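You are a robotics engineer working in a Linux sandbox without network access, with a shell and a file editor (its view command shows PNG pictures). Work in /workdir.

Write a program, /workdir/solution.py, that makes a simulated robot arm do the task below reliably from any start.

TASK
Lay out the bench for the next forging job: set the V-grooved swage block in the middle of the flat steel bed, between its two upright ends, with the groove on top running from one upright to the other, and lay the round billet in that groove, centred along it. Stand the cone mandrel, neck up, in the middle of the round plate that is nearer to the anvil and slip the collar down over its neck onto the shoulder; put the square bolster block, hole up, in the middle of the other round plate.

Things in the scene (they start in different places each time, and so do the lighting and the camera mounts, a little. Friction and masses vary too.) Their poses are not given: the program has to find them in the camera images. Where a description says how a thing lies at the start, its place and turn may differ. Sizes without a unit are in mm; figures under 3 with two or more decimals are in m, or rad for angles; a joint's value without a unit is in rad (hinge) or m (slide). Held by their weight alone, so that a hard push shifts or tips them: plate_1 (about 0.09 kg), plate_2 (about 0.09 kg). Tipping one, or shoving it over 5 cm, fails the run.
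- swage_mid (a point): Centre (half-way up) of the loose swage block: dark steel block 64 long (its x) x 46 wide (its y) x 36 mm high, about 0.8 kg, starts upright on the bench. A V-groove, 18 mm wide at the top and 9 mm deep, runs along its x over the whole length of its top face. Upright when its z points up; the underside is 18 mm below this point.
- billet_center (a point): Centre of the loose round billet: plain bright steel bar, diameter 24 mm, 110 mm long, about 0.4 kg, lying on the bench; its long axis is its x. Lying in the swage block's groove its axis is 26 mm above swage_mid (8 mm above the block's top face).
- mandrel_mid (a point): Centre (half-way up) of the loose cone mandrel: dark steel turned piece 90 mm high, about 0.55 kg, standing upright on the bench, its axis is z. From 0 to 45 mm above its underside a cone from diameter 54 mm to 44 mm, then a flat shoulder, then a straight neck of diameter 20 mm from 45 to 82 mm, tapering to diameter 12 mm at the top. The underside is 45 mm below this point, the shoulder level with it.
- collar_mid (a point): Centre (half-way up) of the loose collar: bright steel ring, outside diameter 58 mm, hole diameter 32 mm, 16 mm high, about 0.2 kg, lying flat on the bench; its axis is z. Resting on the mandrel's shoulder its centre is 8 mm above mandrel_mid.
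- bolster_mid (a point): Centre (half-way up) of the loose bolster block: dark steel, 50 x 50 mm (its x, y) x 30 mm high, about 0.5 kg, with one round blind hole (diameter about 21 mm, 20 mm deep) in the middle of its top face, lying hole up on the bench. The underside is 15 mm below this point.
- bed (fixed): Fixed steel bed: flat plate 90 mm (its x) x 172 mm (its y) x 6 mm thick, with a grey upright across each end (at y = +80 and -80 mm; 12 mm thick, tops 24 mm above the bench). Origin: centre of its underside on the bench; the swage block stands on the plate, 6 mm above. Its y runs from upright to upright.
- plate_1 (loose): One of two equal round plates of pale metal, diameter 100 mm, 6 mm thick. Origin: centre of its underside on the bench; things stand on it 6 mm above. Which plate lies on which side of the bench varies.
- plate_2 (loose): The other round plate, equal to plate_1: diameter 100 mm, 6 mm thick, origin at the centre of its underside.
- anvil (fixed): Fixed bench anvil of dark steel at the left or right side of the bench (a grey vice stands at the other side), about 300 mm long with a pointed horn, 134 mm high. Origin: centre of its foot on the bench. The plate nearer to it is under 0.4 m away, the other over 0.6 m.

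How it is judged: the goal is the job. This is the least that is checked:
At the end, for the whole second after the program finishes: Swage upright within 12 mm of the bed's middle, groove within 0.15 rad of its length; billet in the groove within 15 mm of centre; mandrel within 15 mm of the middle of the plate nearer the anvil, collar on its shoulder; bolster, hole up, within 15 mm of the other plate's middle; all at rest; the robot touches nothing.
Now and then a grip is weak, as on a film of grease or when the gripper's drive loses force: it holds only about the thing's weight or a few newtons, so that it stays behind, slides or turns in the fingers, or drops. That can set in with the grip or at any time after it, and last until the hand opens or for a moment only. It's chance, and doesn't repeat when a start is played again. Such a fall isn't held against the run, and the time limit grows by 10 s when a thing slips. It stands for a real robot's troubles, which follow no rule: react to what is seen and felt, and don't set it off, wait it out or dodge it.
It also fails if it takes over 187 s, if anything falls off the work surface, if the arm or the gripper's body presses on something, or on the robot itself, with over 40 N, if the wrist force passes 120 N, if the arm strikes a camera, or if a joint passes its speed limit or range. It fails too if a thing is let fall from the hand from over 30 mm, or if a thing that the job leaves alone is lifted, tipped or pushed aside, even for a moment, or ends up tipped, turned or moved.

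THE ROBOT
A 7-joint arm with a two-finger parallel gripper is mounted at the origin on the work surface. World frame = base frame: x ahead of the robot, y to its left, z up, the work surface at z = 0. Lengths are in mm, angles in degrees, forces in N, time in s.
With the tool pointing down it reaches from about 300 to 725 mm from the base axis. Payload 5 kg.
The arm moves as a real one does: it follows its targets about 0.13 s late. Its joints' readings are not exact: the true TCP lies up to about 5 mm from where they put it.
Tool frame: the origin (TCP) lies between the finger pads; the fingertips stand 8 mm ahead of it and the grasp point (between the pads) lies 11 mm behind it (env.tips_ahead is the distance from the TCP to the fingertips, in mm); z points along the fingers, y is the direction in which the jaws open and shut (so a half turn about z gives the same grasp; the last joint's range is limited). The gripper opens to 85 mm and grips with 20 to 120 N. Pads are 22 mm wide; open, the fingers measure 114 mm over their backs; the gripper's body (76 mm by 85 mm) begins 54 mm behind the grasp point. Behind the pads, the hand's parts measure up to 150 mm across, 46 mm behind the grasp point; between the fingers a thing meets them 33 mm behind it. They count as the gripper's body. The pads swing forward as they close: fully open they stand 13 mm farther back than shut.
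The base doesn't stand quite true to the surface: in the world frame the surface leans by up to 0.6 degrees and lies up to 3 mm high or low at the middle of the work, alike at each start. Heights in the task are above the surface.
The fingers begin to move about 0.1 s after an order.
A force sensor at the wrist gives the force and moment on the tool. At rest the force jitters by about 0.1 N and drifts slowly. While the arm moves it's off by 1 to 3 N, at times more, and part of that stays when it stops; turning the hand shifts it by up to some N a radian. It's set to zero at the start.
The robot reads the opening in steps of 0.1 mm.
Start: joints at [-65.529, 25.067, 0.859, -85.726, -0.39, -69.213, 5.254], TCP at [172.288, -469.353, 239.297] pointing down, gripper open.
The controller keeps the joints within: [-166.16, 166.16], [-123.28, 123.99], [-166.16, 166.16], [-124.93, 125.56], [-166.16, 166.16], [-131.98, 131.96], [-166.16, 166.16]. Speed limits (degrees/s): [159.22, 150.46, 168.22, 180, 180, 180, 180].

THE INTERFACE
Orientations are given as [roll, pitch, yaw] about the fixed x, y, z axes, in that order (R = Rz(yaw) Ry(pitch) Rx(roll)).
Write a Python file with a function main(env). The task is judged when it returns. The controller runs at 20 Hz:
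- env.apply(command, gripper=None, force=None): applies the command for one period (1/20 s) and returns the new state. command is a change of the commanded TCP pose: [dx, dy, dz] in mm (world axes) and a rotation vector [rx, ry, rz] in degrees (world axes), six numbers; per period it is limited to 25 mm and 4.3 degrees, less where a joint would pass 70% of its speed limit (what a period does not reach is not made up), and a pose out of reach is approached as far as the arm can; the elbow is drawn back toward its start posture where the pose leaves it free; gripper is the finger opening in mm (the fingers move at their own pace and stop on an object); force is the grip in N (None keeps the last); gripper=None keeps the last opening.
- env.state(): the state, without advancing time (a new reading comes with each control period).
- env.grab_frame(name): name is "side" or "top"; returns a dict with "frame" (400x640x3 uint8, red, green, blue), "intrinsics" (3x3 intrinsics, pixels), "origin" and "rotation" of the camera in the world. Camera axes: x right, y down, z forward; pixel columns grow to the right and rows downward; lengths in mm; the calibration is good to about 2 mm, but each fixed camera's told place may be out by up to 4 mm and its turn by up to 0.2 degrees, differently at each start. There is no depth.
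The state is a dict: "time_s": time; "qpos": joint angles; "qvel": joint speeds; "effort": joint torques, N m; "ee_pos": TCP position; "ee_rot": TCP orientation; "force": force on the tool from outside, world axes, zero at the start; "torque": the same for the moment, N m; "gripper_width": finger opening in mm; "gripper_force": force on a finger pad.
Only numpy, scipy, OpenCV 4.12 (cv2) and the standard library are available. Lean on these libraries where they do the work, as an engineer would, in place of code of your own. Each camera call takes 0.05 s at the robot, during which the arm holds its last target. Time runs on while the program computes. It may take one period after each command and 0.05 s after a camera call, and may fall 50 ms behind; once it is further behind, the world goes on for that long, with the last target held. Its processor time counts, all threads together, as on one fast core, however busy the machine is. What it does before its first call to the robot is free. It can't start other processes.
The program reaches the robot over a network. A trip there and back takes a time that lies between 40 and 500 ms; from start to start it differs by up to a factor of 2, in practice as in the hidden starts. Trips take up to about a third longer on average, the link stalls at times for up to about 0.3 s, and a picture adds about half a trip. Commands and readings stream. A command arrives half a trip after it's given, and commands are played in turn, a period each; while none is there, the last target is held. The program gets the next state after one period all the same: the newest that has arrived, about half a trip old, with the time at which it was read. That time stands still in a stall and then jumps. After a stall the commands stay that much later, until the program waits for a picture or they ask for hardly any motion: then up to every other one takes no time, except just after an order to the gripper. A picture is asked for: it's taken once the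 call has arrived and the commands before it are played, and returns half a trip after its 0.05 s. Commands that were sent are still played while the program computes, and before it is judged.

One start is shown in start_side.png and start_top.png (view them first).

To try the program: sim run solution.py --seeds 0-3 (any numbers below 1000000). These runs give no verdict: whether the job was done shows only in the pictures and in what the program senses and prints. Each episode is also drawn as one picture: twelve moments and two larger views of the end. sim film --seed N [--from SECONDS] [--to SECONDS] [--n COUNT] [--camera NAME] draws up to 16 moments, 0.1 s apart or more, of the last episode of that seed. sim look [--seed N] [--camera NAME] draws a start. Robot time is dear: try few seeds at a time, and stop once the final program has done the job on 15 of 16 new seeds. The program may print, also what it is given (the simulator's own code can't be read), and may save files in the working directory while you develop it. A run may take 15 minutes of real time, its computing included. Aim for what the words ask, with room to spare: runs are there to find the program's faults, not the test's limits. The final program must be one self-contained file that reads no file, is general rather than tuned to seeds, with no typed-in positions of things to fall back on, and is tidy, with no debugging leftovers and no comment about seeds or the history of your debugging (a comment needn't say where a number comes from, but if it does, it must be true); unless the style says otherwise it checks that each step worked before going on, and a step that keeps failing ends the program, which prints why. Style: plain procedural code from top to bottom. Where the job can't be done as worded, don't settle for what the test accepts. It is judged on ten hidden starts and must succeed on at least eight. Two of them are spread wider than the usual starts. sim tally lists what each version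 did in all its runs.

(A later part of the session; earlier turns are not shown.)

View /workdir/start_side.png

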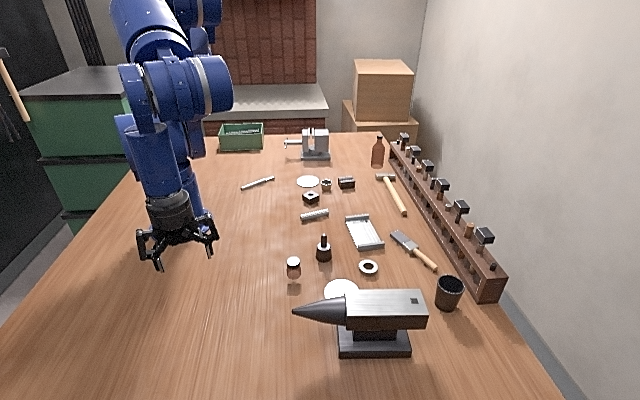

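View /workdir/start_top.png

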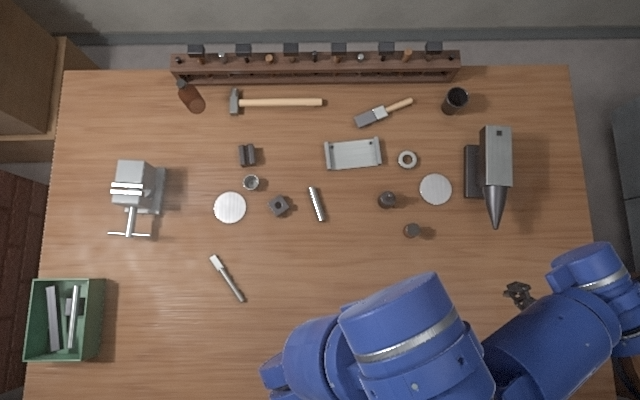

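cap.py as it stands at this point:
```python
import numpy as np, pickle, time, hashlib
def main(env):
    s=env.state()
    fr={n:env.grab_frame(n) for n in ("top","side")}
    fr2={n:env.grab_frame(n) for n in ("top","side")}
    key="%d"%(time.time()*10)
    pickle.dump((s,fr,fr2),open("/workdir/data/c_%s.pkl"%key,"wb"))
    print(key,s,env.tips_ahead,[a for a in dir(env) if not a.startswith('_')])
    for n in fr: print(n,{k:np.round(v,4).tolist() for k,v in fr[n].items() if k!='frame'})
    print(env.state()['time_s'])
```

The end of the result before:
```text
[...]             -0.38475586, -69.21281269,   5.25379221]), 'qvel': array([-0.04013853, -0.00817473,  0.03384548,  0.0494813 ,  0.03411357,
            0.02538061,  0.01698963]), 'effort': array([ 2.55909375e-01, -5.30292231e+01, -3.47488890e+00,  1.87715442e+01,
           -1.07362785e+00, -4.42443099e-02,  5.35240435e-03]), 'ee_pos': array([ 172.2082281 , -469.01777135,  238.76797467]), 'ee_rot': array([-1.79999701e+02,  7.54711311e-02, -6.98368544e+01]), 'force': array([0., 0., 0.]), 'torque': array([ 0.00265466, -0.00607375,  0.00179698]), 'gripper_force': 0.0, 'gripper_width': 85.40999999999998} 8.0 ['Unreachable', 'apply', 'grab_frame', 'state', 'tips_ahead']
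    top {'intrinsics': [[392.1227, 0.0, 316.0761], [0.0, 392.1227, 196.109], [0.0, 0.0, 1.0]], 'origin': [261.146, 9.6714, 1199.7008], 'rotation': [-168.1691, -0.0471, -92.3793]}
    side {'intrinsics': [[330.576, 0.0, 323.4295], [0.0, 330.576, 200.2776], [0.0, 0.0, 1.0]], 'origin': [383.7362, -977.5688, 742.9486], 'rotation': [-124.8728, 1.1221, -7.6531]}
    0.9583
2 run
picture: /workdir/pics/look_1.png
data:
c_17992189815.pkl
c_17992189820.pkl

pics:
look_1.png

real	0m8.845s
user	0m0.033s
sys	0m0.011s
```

```bash
cd /workdir; mv data/c_17992189820.pkl data/s0.pkl; mv data/c_17992189815.pkl data/s1.pkl; cat > cap.py <<'E'
import numpy as np, pickle
def main(env):
    s=env.state()
    fr={n:env.grab_frame(n) for n in ("top","side")}
    key="%d"%(abs(fr['top']['origin'][0])*1e4)
    pickle.dump((s,fr,fr),open("/workdir/data/c_%s.pkl"%key,"wb"))
    print("KEY",key,env.state()['time_s'])
E
sim run cap.py --seeds 2-23 > cap.log; python3 - <<'E'
import re,os
t=open('cap.log').read()
for s,k in re.findall(r'seed (\d+):.*?KEY (\d+)',t,re.S): os.rename(f'data/c_{k}.pkl',f'data/s{s}.pkl')
import pickle,cv2,numpy as np
ims=[];ims2=[]
for i in range(24):
    s,f,_=pickle.load(open(f'data/s{i}.pkl','rb'))
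    ims.append(f['top']['frame'][40:300,60:580,::-1]); ims2.append(f['side']['frame'][100:380,180:540,::-1])
for k in range(2):
  cv2.imwrite(f'pics/m{k}.png',np.vstack([np.hstack(ims[12*k+3*r:12*k+3*r+3]) for r in range(4)]))
cv2.imwrite(f'pics/ms.png',np.vstack([np.hstack(ims2[4*r:4*r+4]) for r in range(3)]))
E
grep KEY cap.log | awk '{printf $3" "}'
```

View /workdir/pics/m0.png

View /workdir/pics/m1.png

View /workdir/pics/ms.png

```text
0.6 0.4667 0.5167 0.7583 0.425 0.5667 0.5083 0.4417 0.4 0.55 0.45 0.5667 0.45 0.475 0.5917 0.5917 0.3833 0.4917 0.5333 0.4833 0.375 0.5333
```

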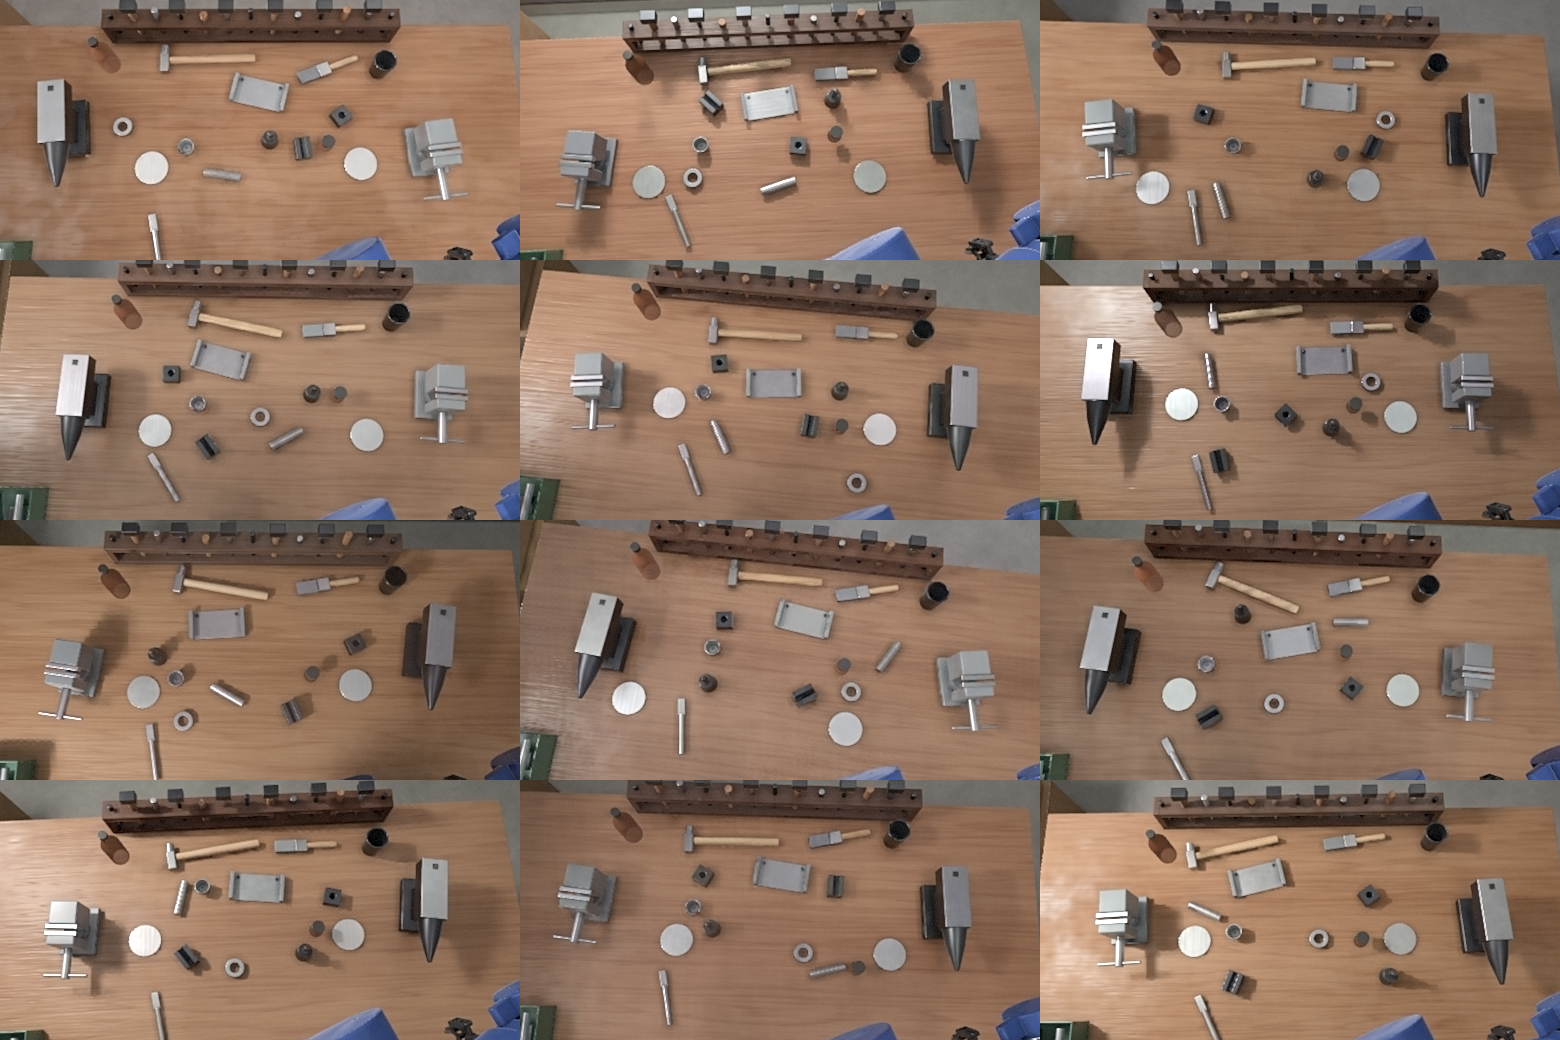

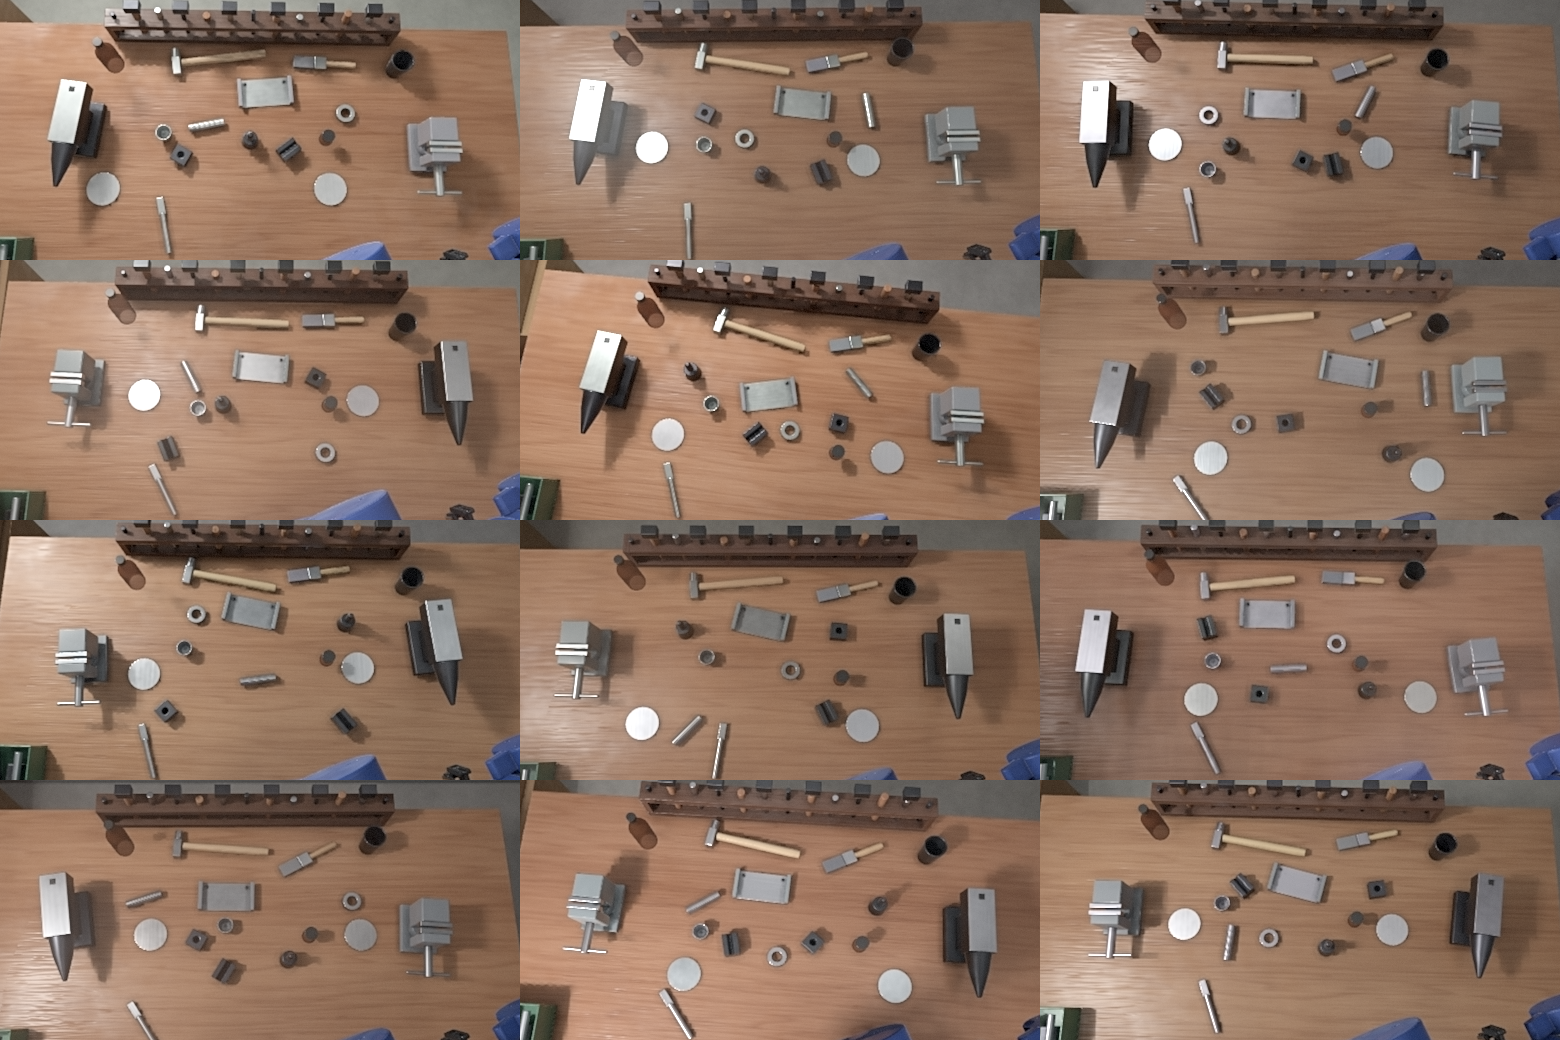

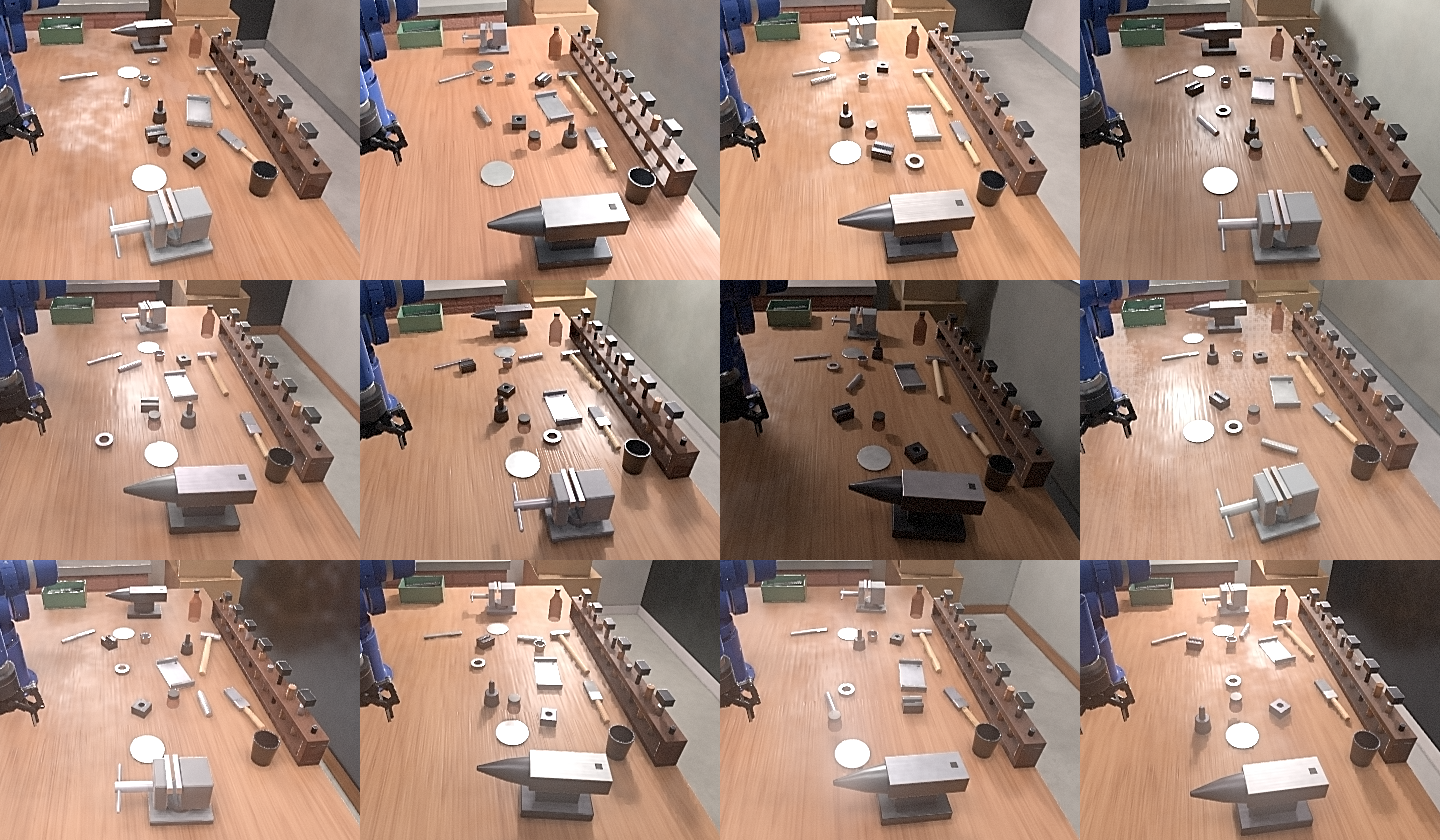

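```bash
cd /workdir; python3 - <<'E'
import pickle,cv2,numpy as np
ims=[]
for i in (0,5,6,13):
    s,f,_=pickle.load(open(f'data/s{i}.pkl','rb'))
    ims.append(cv2.resize(f['top']['frame'][110:260,170:450,::-1],None,fx=3.4,fy=3.4,interpolation=cv2.INTER_CUBIC))
cv2.imwrite(f'pics/z.png',np.vstack([np.hstack(ims[2*r:2*r+2]) for r in range(2)]))
ims=[]
for i in (0,5,6,13):
    s,f,_=pickle.load(open(f'data/s{i}.pkl','rb'))
    ims.append(cv2.resize(f['side']['frame'][150:300,240:420,::-1],None,fx=4,fy=4,interpolation=cv2.INTER_CUBIC))
cv2.imwrite(f'pics/z2.png',np.vstack([np.hstack(ims[2*r:2*r+2]) for r in range(2)]))
E
```

View /workdir/pics/z.png

View /workdir/pics/z2.png

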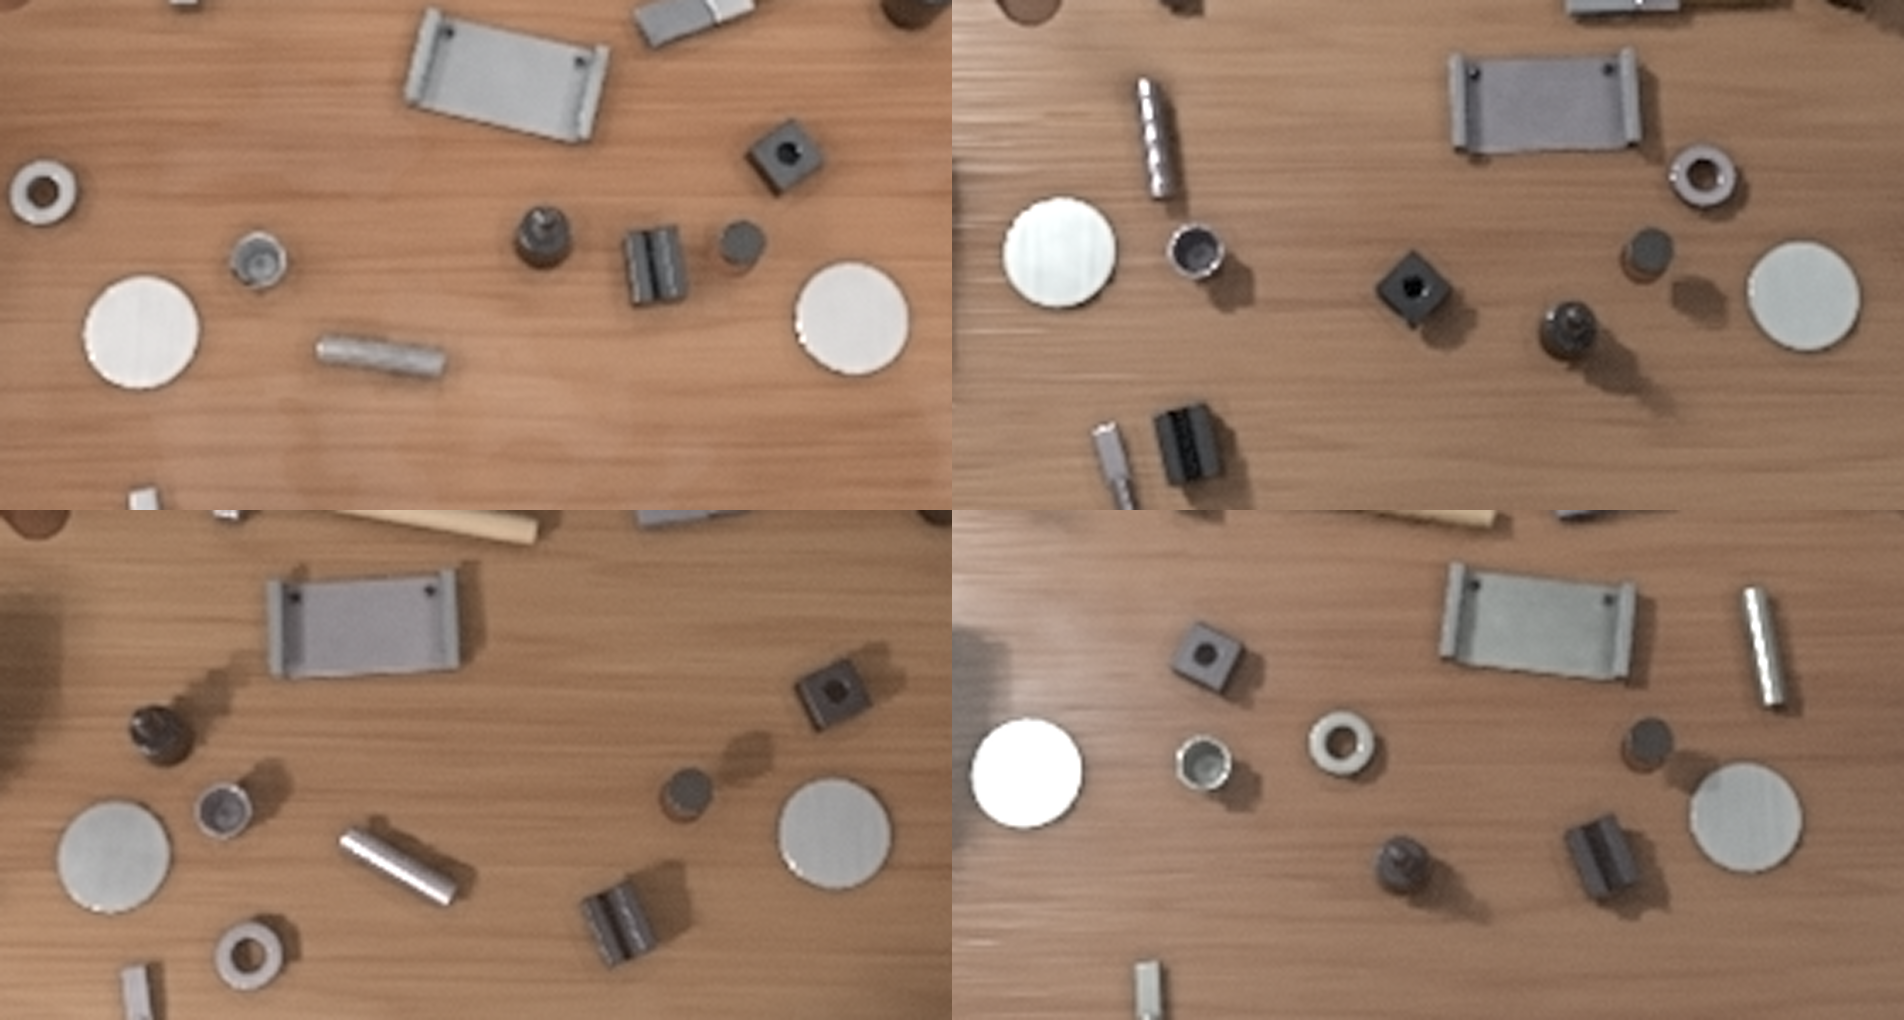

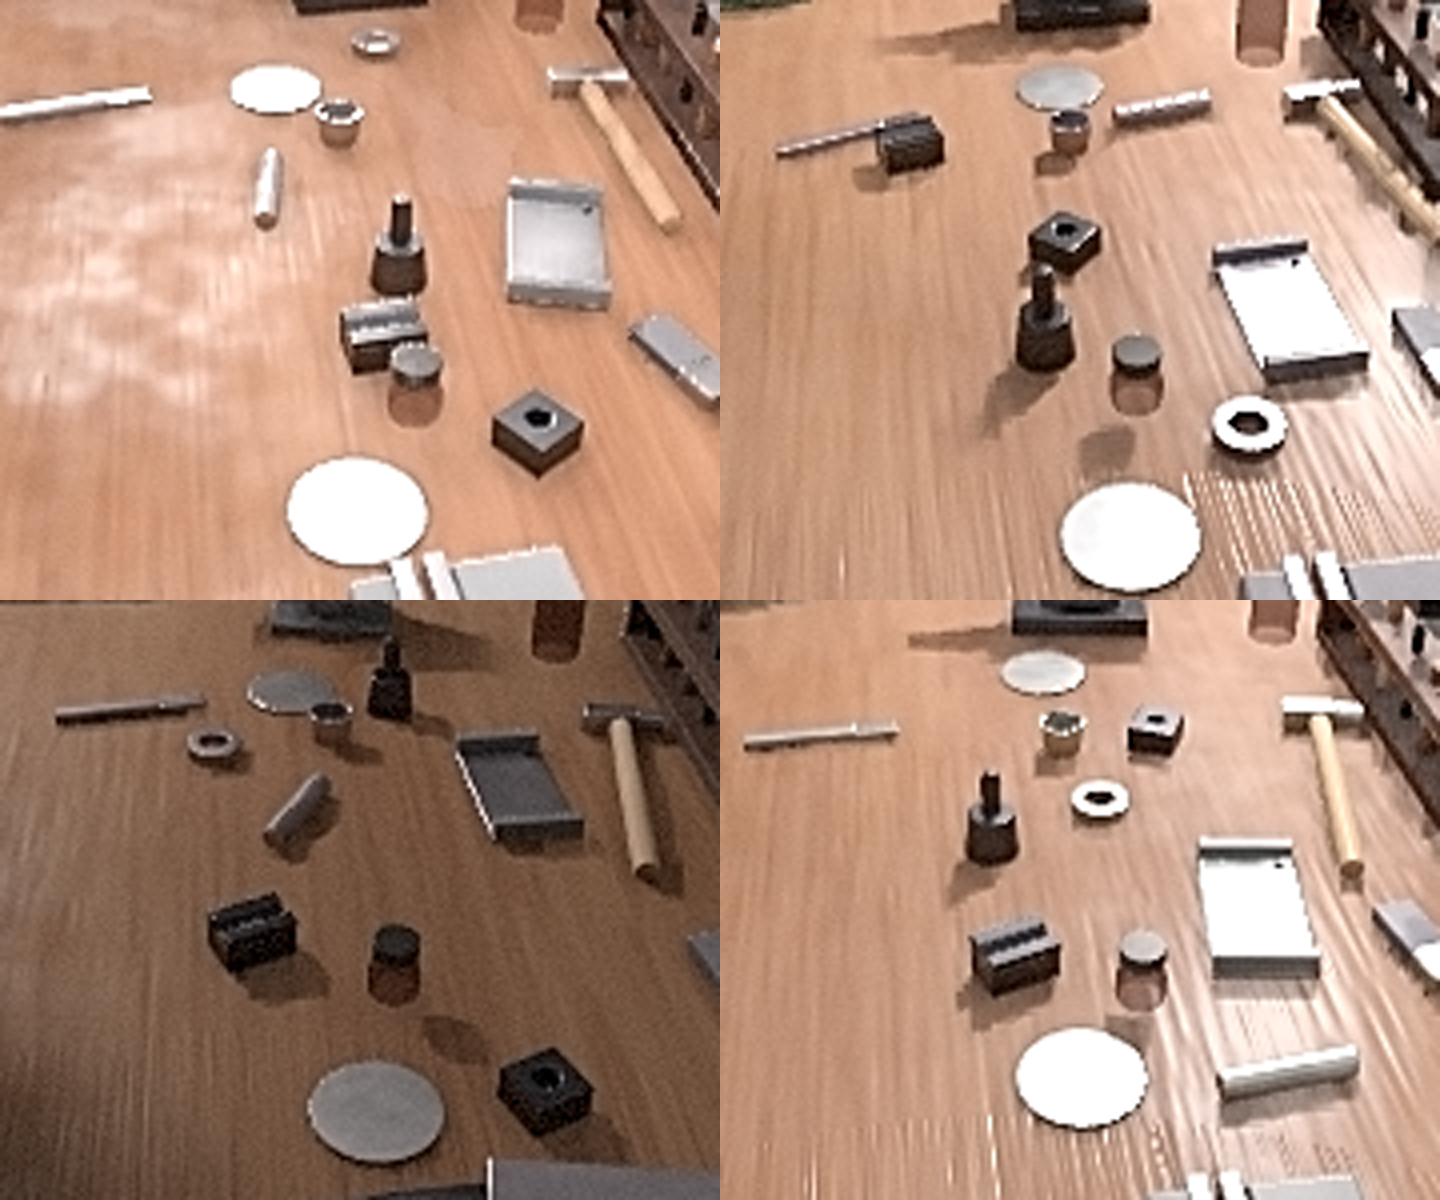

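```bash
cd /workdir; cat > t1.py <<'E'
import pickle,cv2,numpy as np
def steel(f):
    f=f.astype(np.float32)
    c=(f[...,0]-f[...,2])/(f.sum(2)/3+8)
    return c
ims=[]
for i in (0,5,6,13,17,7):
    s,f,_=pickle.load(open(f'data/s{i}.pkl','rb'))
    c=steel(f['top']['frame'])
    ims.append(cv2.resize(np.clip(c*350+30,0,255).astype(np.uint8)[90:270,80:560],None,fx=2,fy=2,interpolation=cv2.INTER_NEAREST))
cv2.imwrite(f'pics/z.png',np.vstack([np.hstack(ims[2*r:2*r+2]) for r in range(3)]))
ims=[]
for i in (0,5,6,13,17,7):
    s,f,_=pickle.load(open(f'data/s{i}.pkl','rb'))
    c=steel(f['side']['frame'])
    ims.append(cv2.resize(np.clip(c*350+30,0,255).astype(np.uint8)[130:310,230:430],None,fx=3,fy=3,interpolation=cv2.INTER_NEAREST))
cv2.imwrite(f'pics/z2.png',np.vstack([np.hstack(ims[3*r:3*r+3]) for r in range(2)]))
E
python3 t1.py
```

View /workdir/pics/z.png

View /workdir/pics/z2.png

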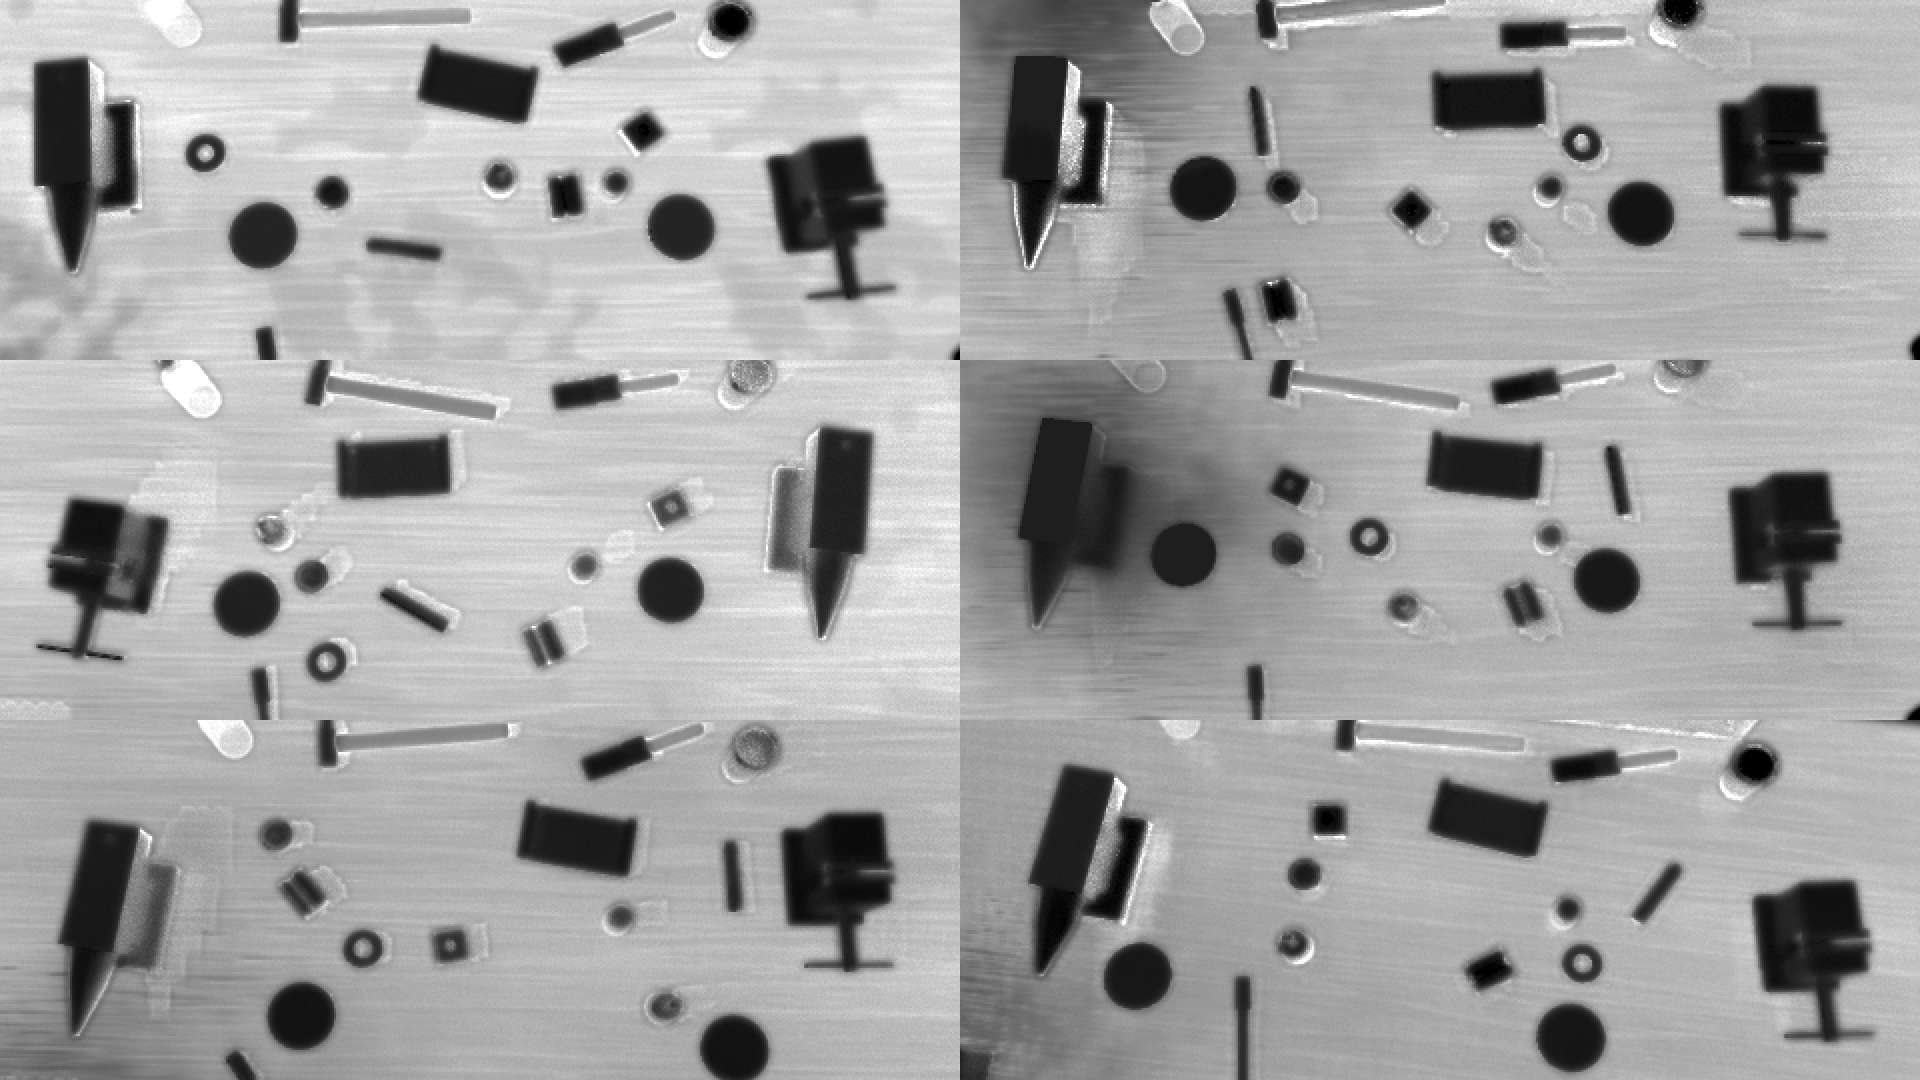

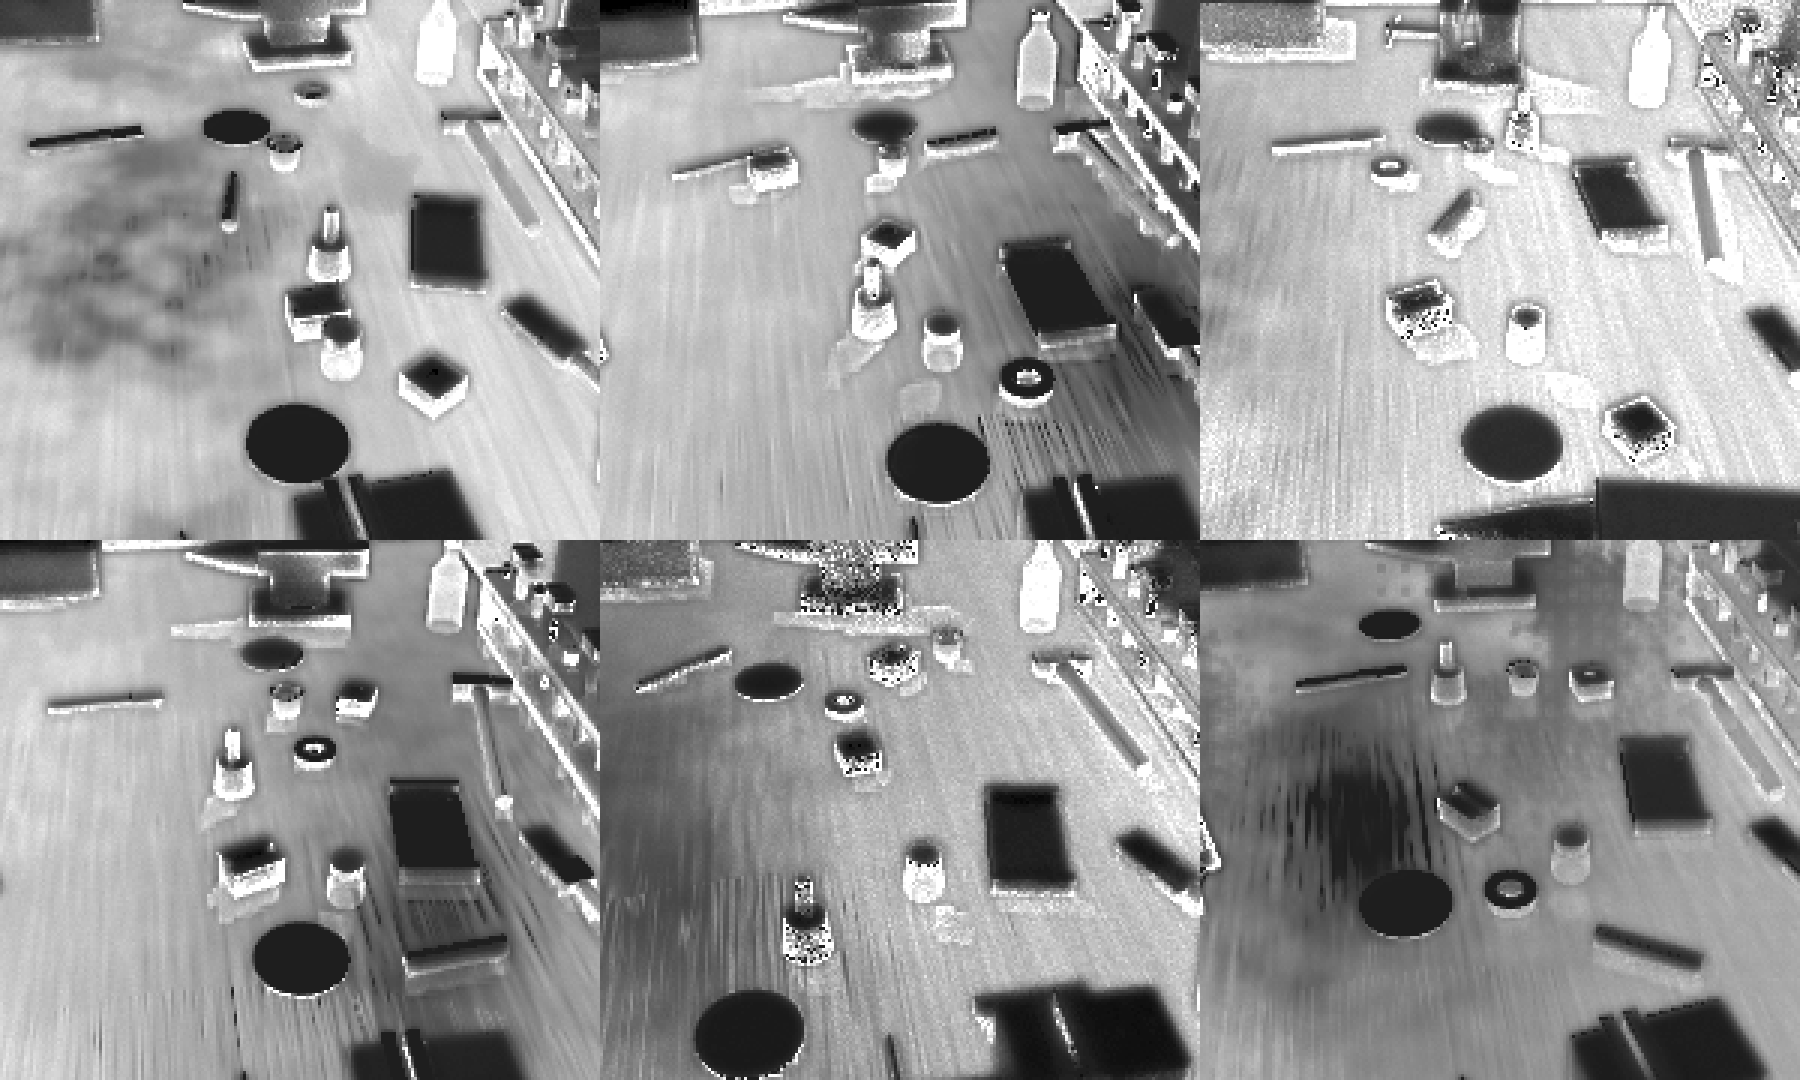

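```bash
cd /workdir; cat > t1.py <<'E'
import pickle,cv2,numpy as np
from scipy import ndimage
def steel(f):
    f=f.astype(np.float32)
    c=f[...,0]-f[...,2]
    small=cv2.resize(c,None,fx=.25,fy=.25,interpolation=cv2.INTER_AREA)
    bg=cv2.resize(cv2.GaussianBlur(ndimage.percentile_filter(small,65,15),(0,0),1.5),(640,400))
    return 1-c/np.maximum(bg,10)
ims=[];ims2=[]
for i in (0,5,6,13,17,7):
    s,f,_=pickle.load(open(f'data/s{i}.pkl','rb'))
    c=steel(f['top']['frame'])
    ims.append(cv2.resize(cv2.applyColorMap(np.clip(c*200+30,0,255).astype(np.uint8),cv2.COLORMAP_JET)[90:270,80:560],None,fx=2,fy=2,interpolation=cv2.INTER_NEAREST))
    y=np.log(cv2.cvtColor(f['top']['frame'],cv2.COLOR_RGB2GRAY).astype(np.float32)+20)
    g=np.hypot(cv2.Sobel(y,-1,1,0),cv2.Sobel(y,-1,0,1))/8
    ims2.append(cv2.resize(np.clip(g*1200,0,255).astype(np.uint8)[90:270,80:560],None,fx=2,fy=2,interpolation=cv2.INTER_CUBIC))
cv2.imwrite(f'pics/z.png',np.vstack([np.hstack(ims[2*r:2*r+2]) for r in range(3)]))
cv2.imwrite(f'pics/z2.png',np.vstack([np.hstack(ims2[2*r:2*r+2]) for r in range(3)]))
E
python3 t1.py
```

View /workdir/pics/z.png

View /workdir/pics/z2.png

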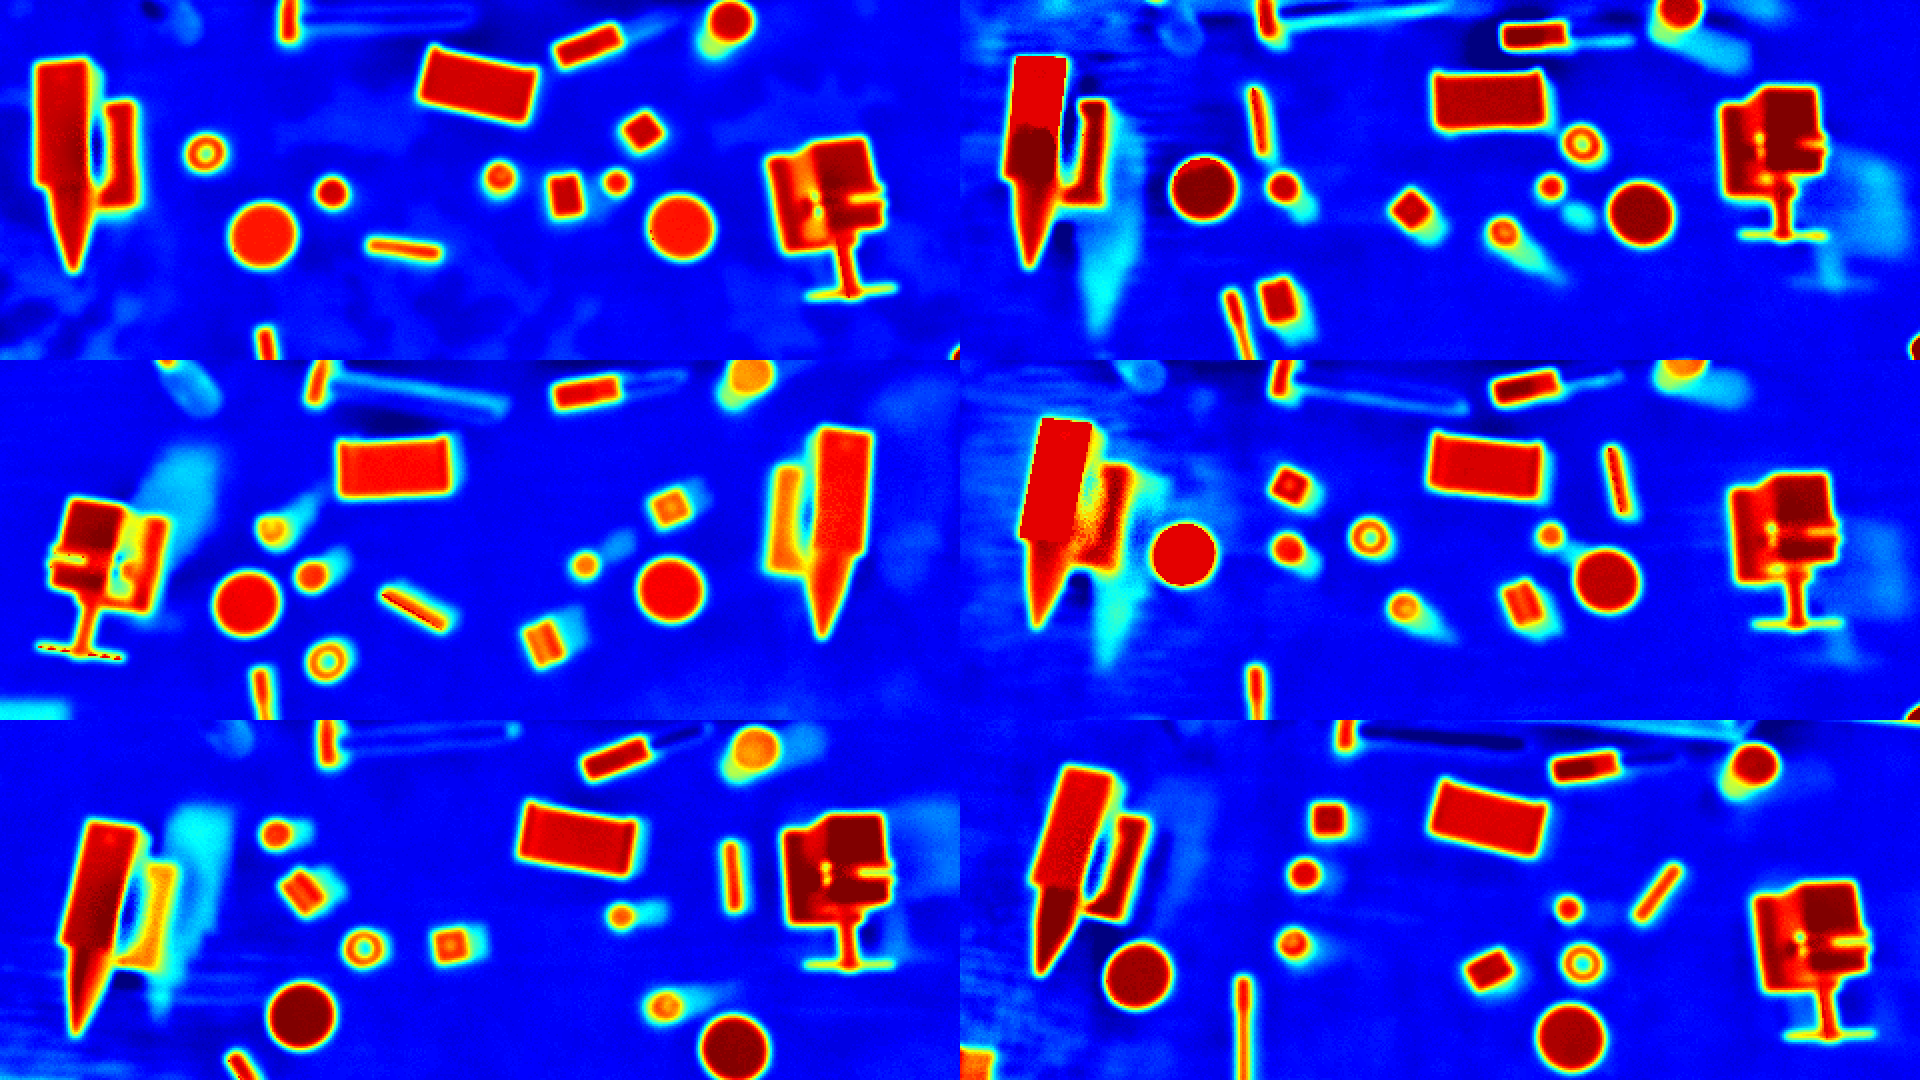

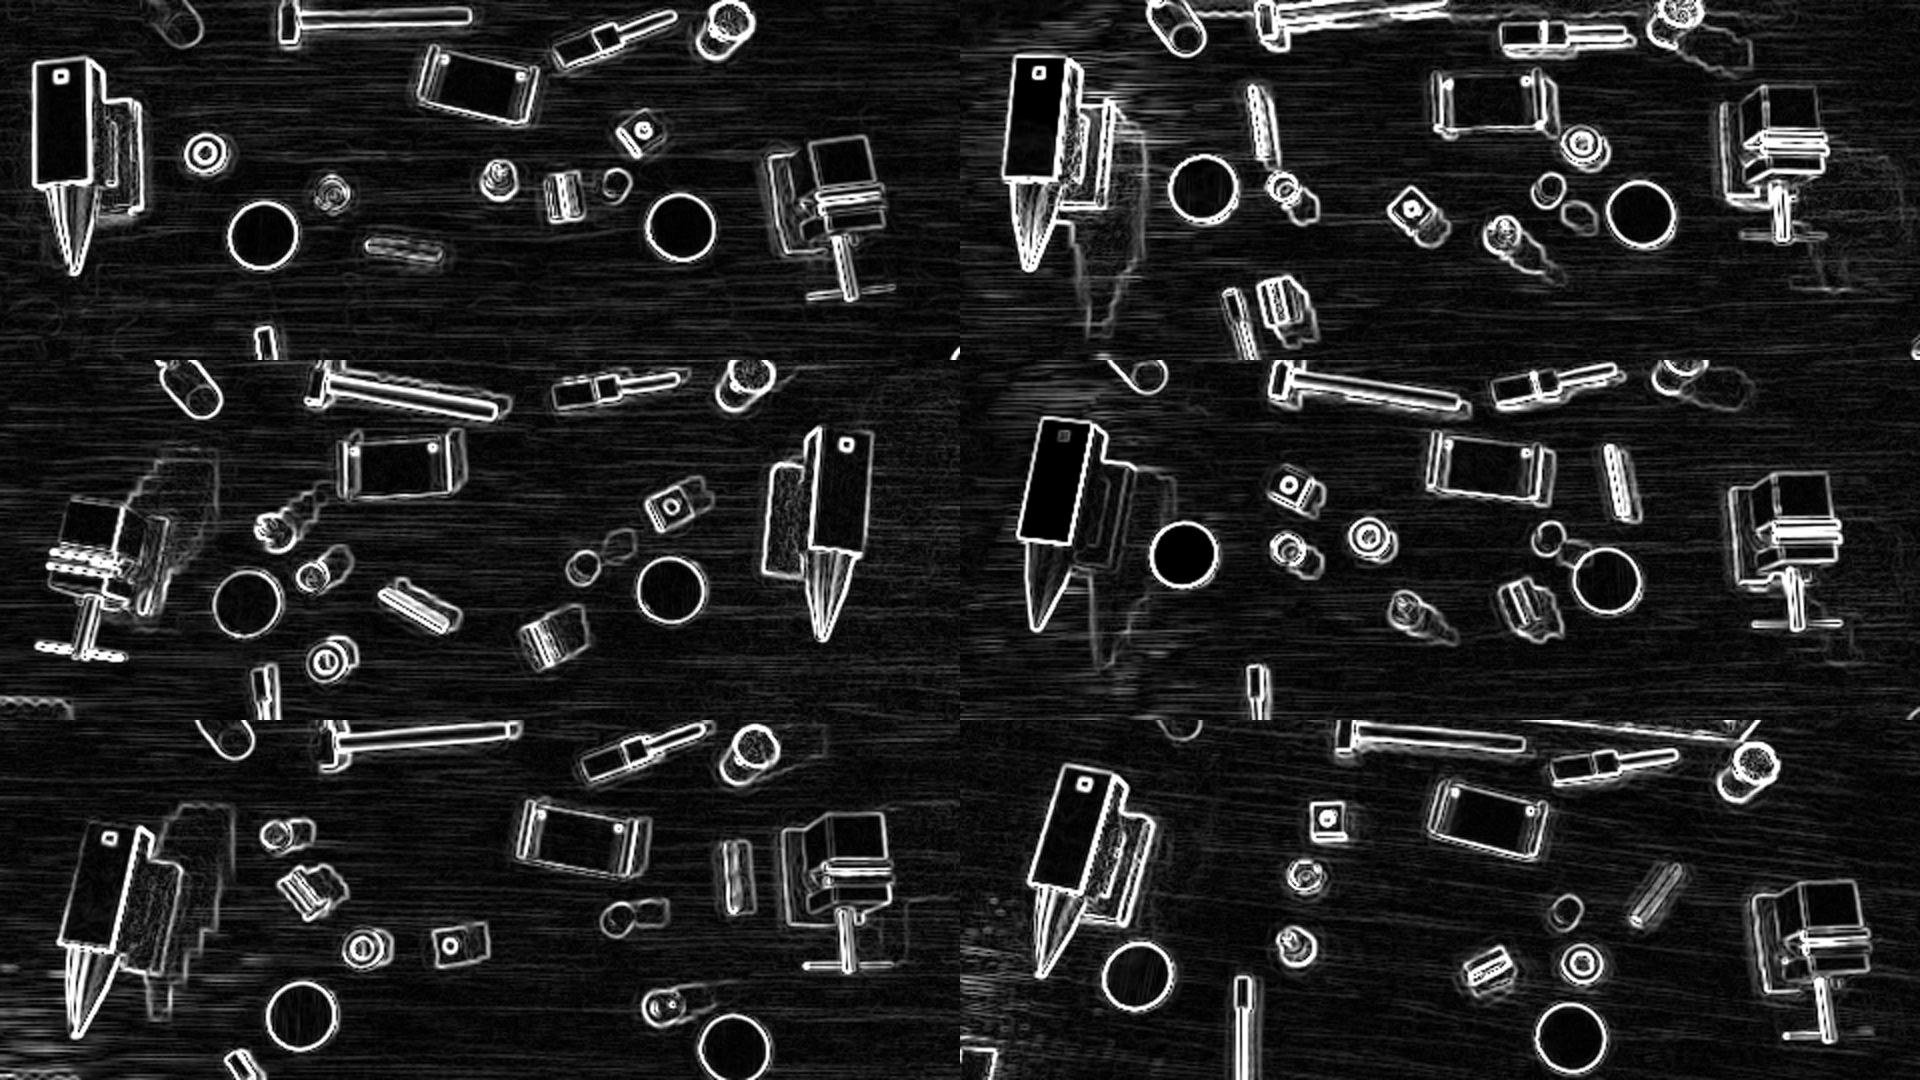

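```bash
cd /workdir; cat > t2.py <<'E'
import pickle,cv2,numpy as np
from scipy.spatial.transform import Rotation as Ro
ims=[]
for i,(yc) in ((1,-600),(3,600)):
  s,f,_=pickle.load(open(f'data/s{i}.pkl','rb'))
  c=f['top'];R=Ro.from_euler('xyz',c['rotation'],degrees=True).as_matrix();K=np.array(c['intrinsics'])
  for z in (134,):
    X,Y=np.meshgrid(np.arange(250,750.),np.arange(yc-200,yc+200.))
    P=(np.stack([X,Y,X*0+z],-1)-c['origin'])@R@K.T
    im=cv2.remap(c['frame'],(P[...,0]/P[...,2]).astype('f'),(P[...,1]/P[...,2]).astype('f'),cv2.INTER_CUBIC)[...,::-1].copy()
    for k in range(0,500,50): cv2.line(im,(k,0),(k,8),(0,255,0));cv2.line(im,(0,k),(8,k),(0,255,0))
    ims.append(im)
g=cv2.resize(pickle.load(open(f'data/s1.pkl','rb'))[1]['side']['frame'][130:330,90:250,::-1],(320,400),interpolation=cv2.INTER_CUBIC)
cv2.imwrite('pics/z.png',np.hstack(ims+[g]))
E
python3 t2.py
```

View /workdir/pics/z.png

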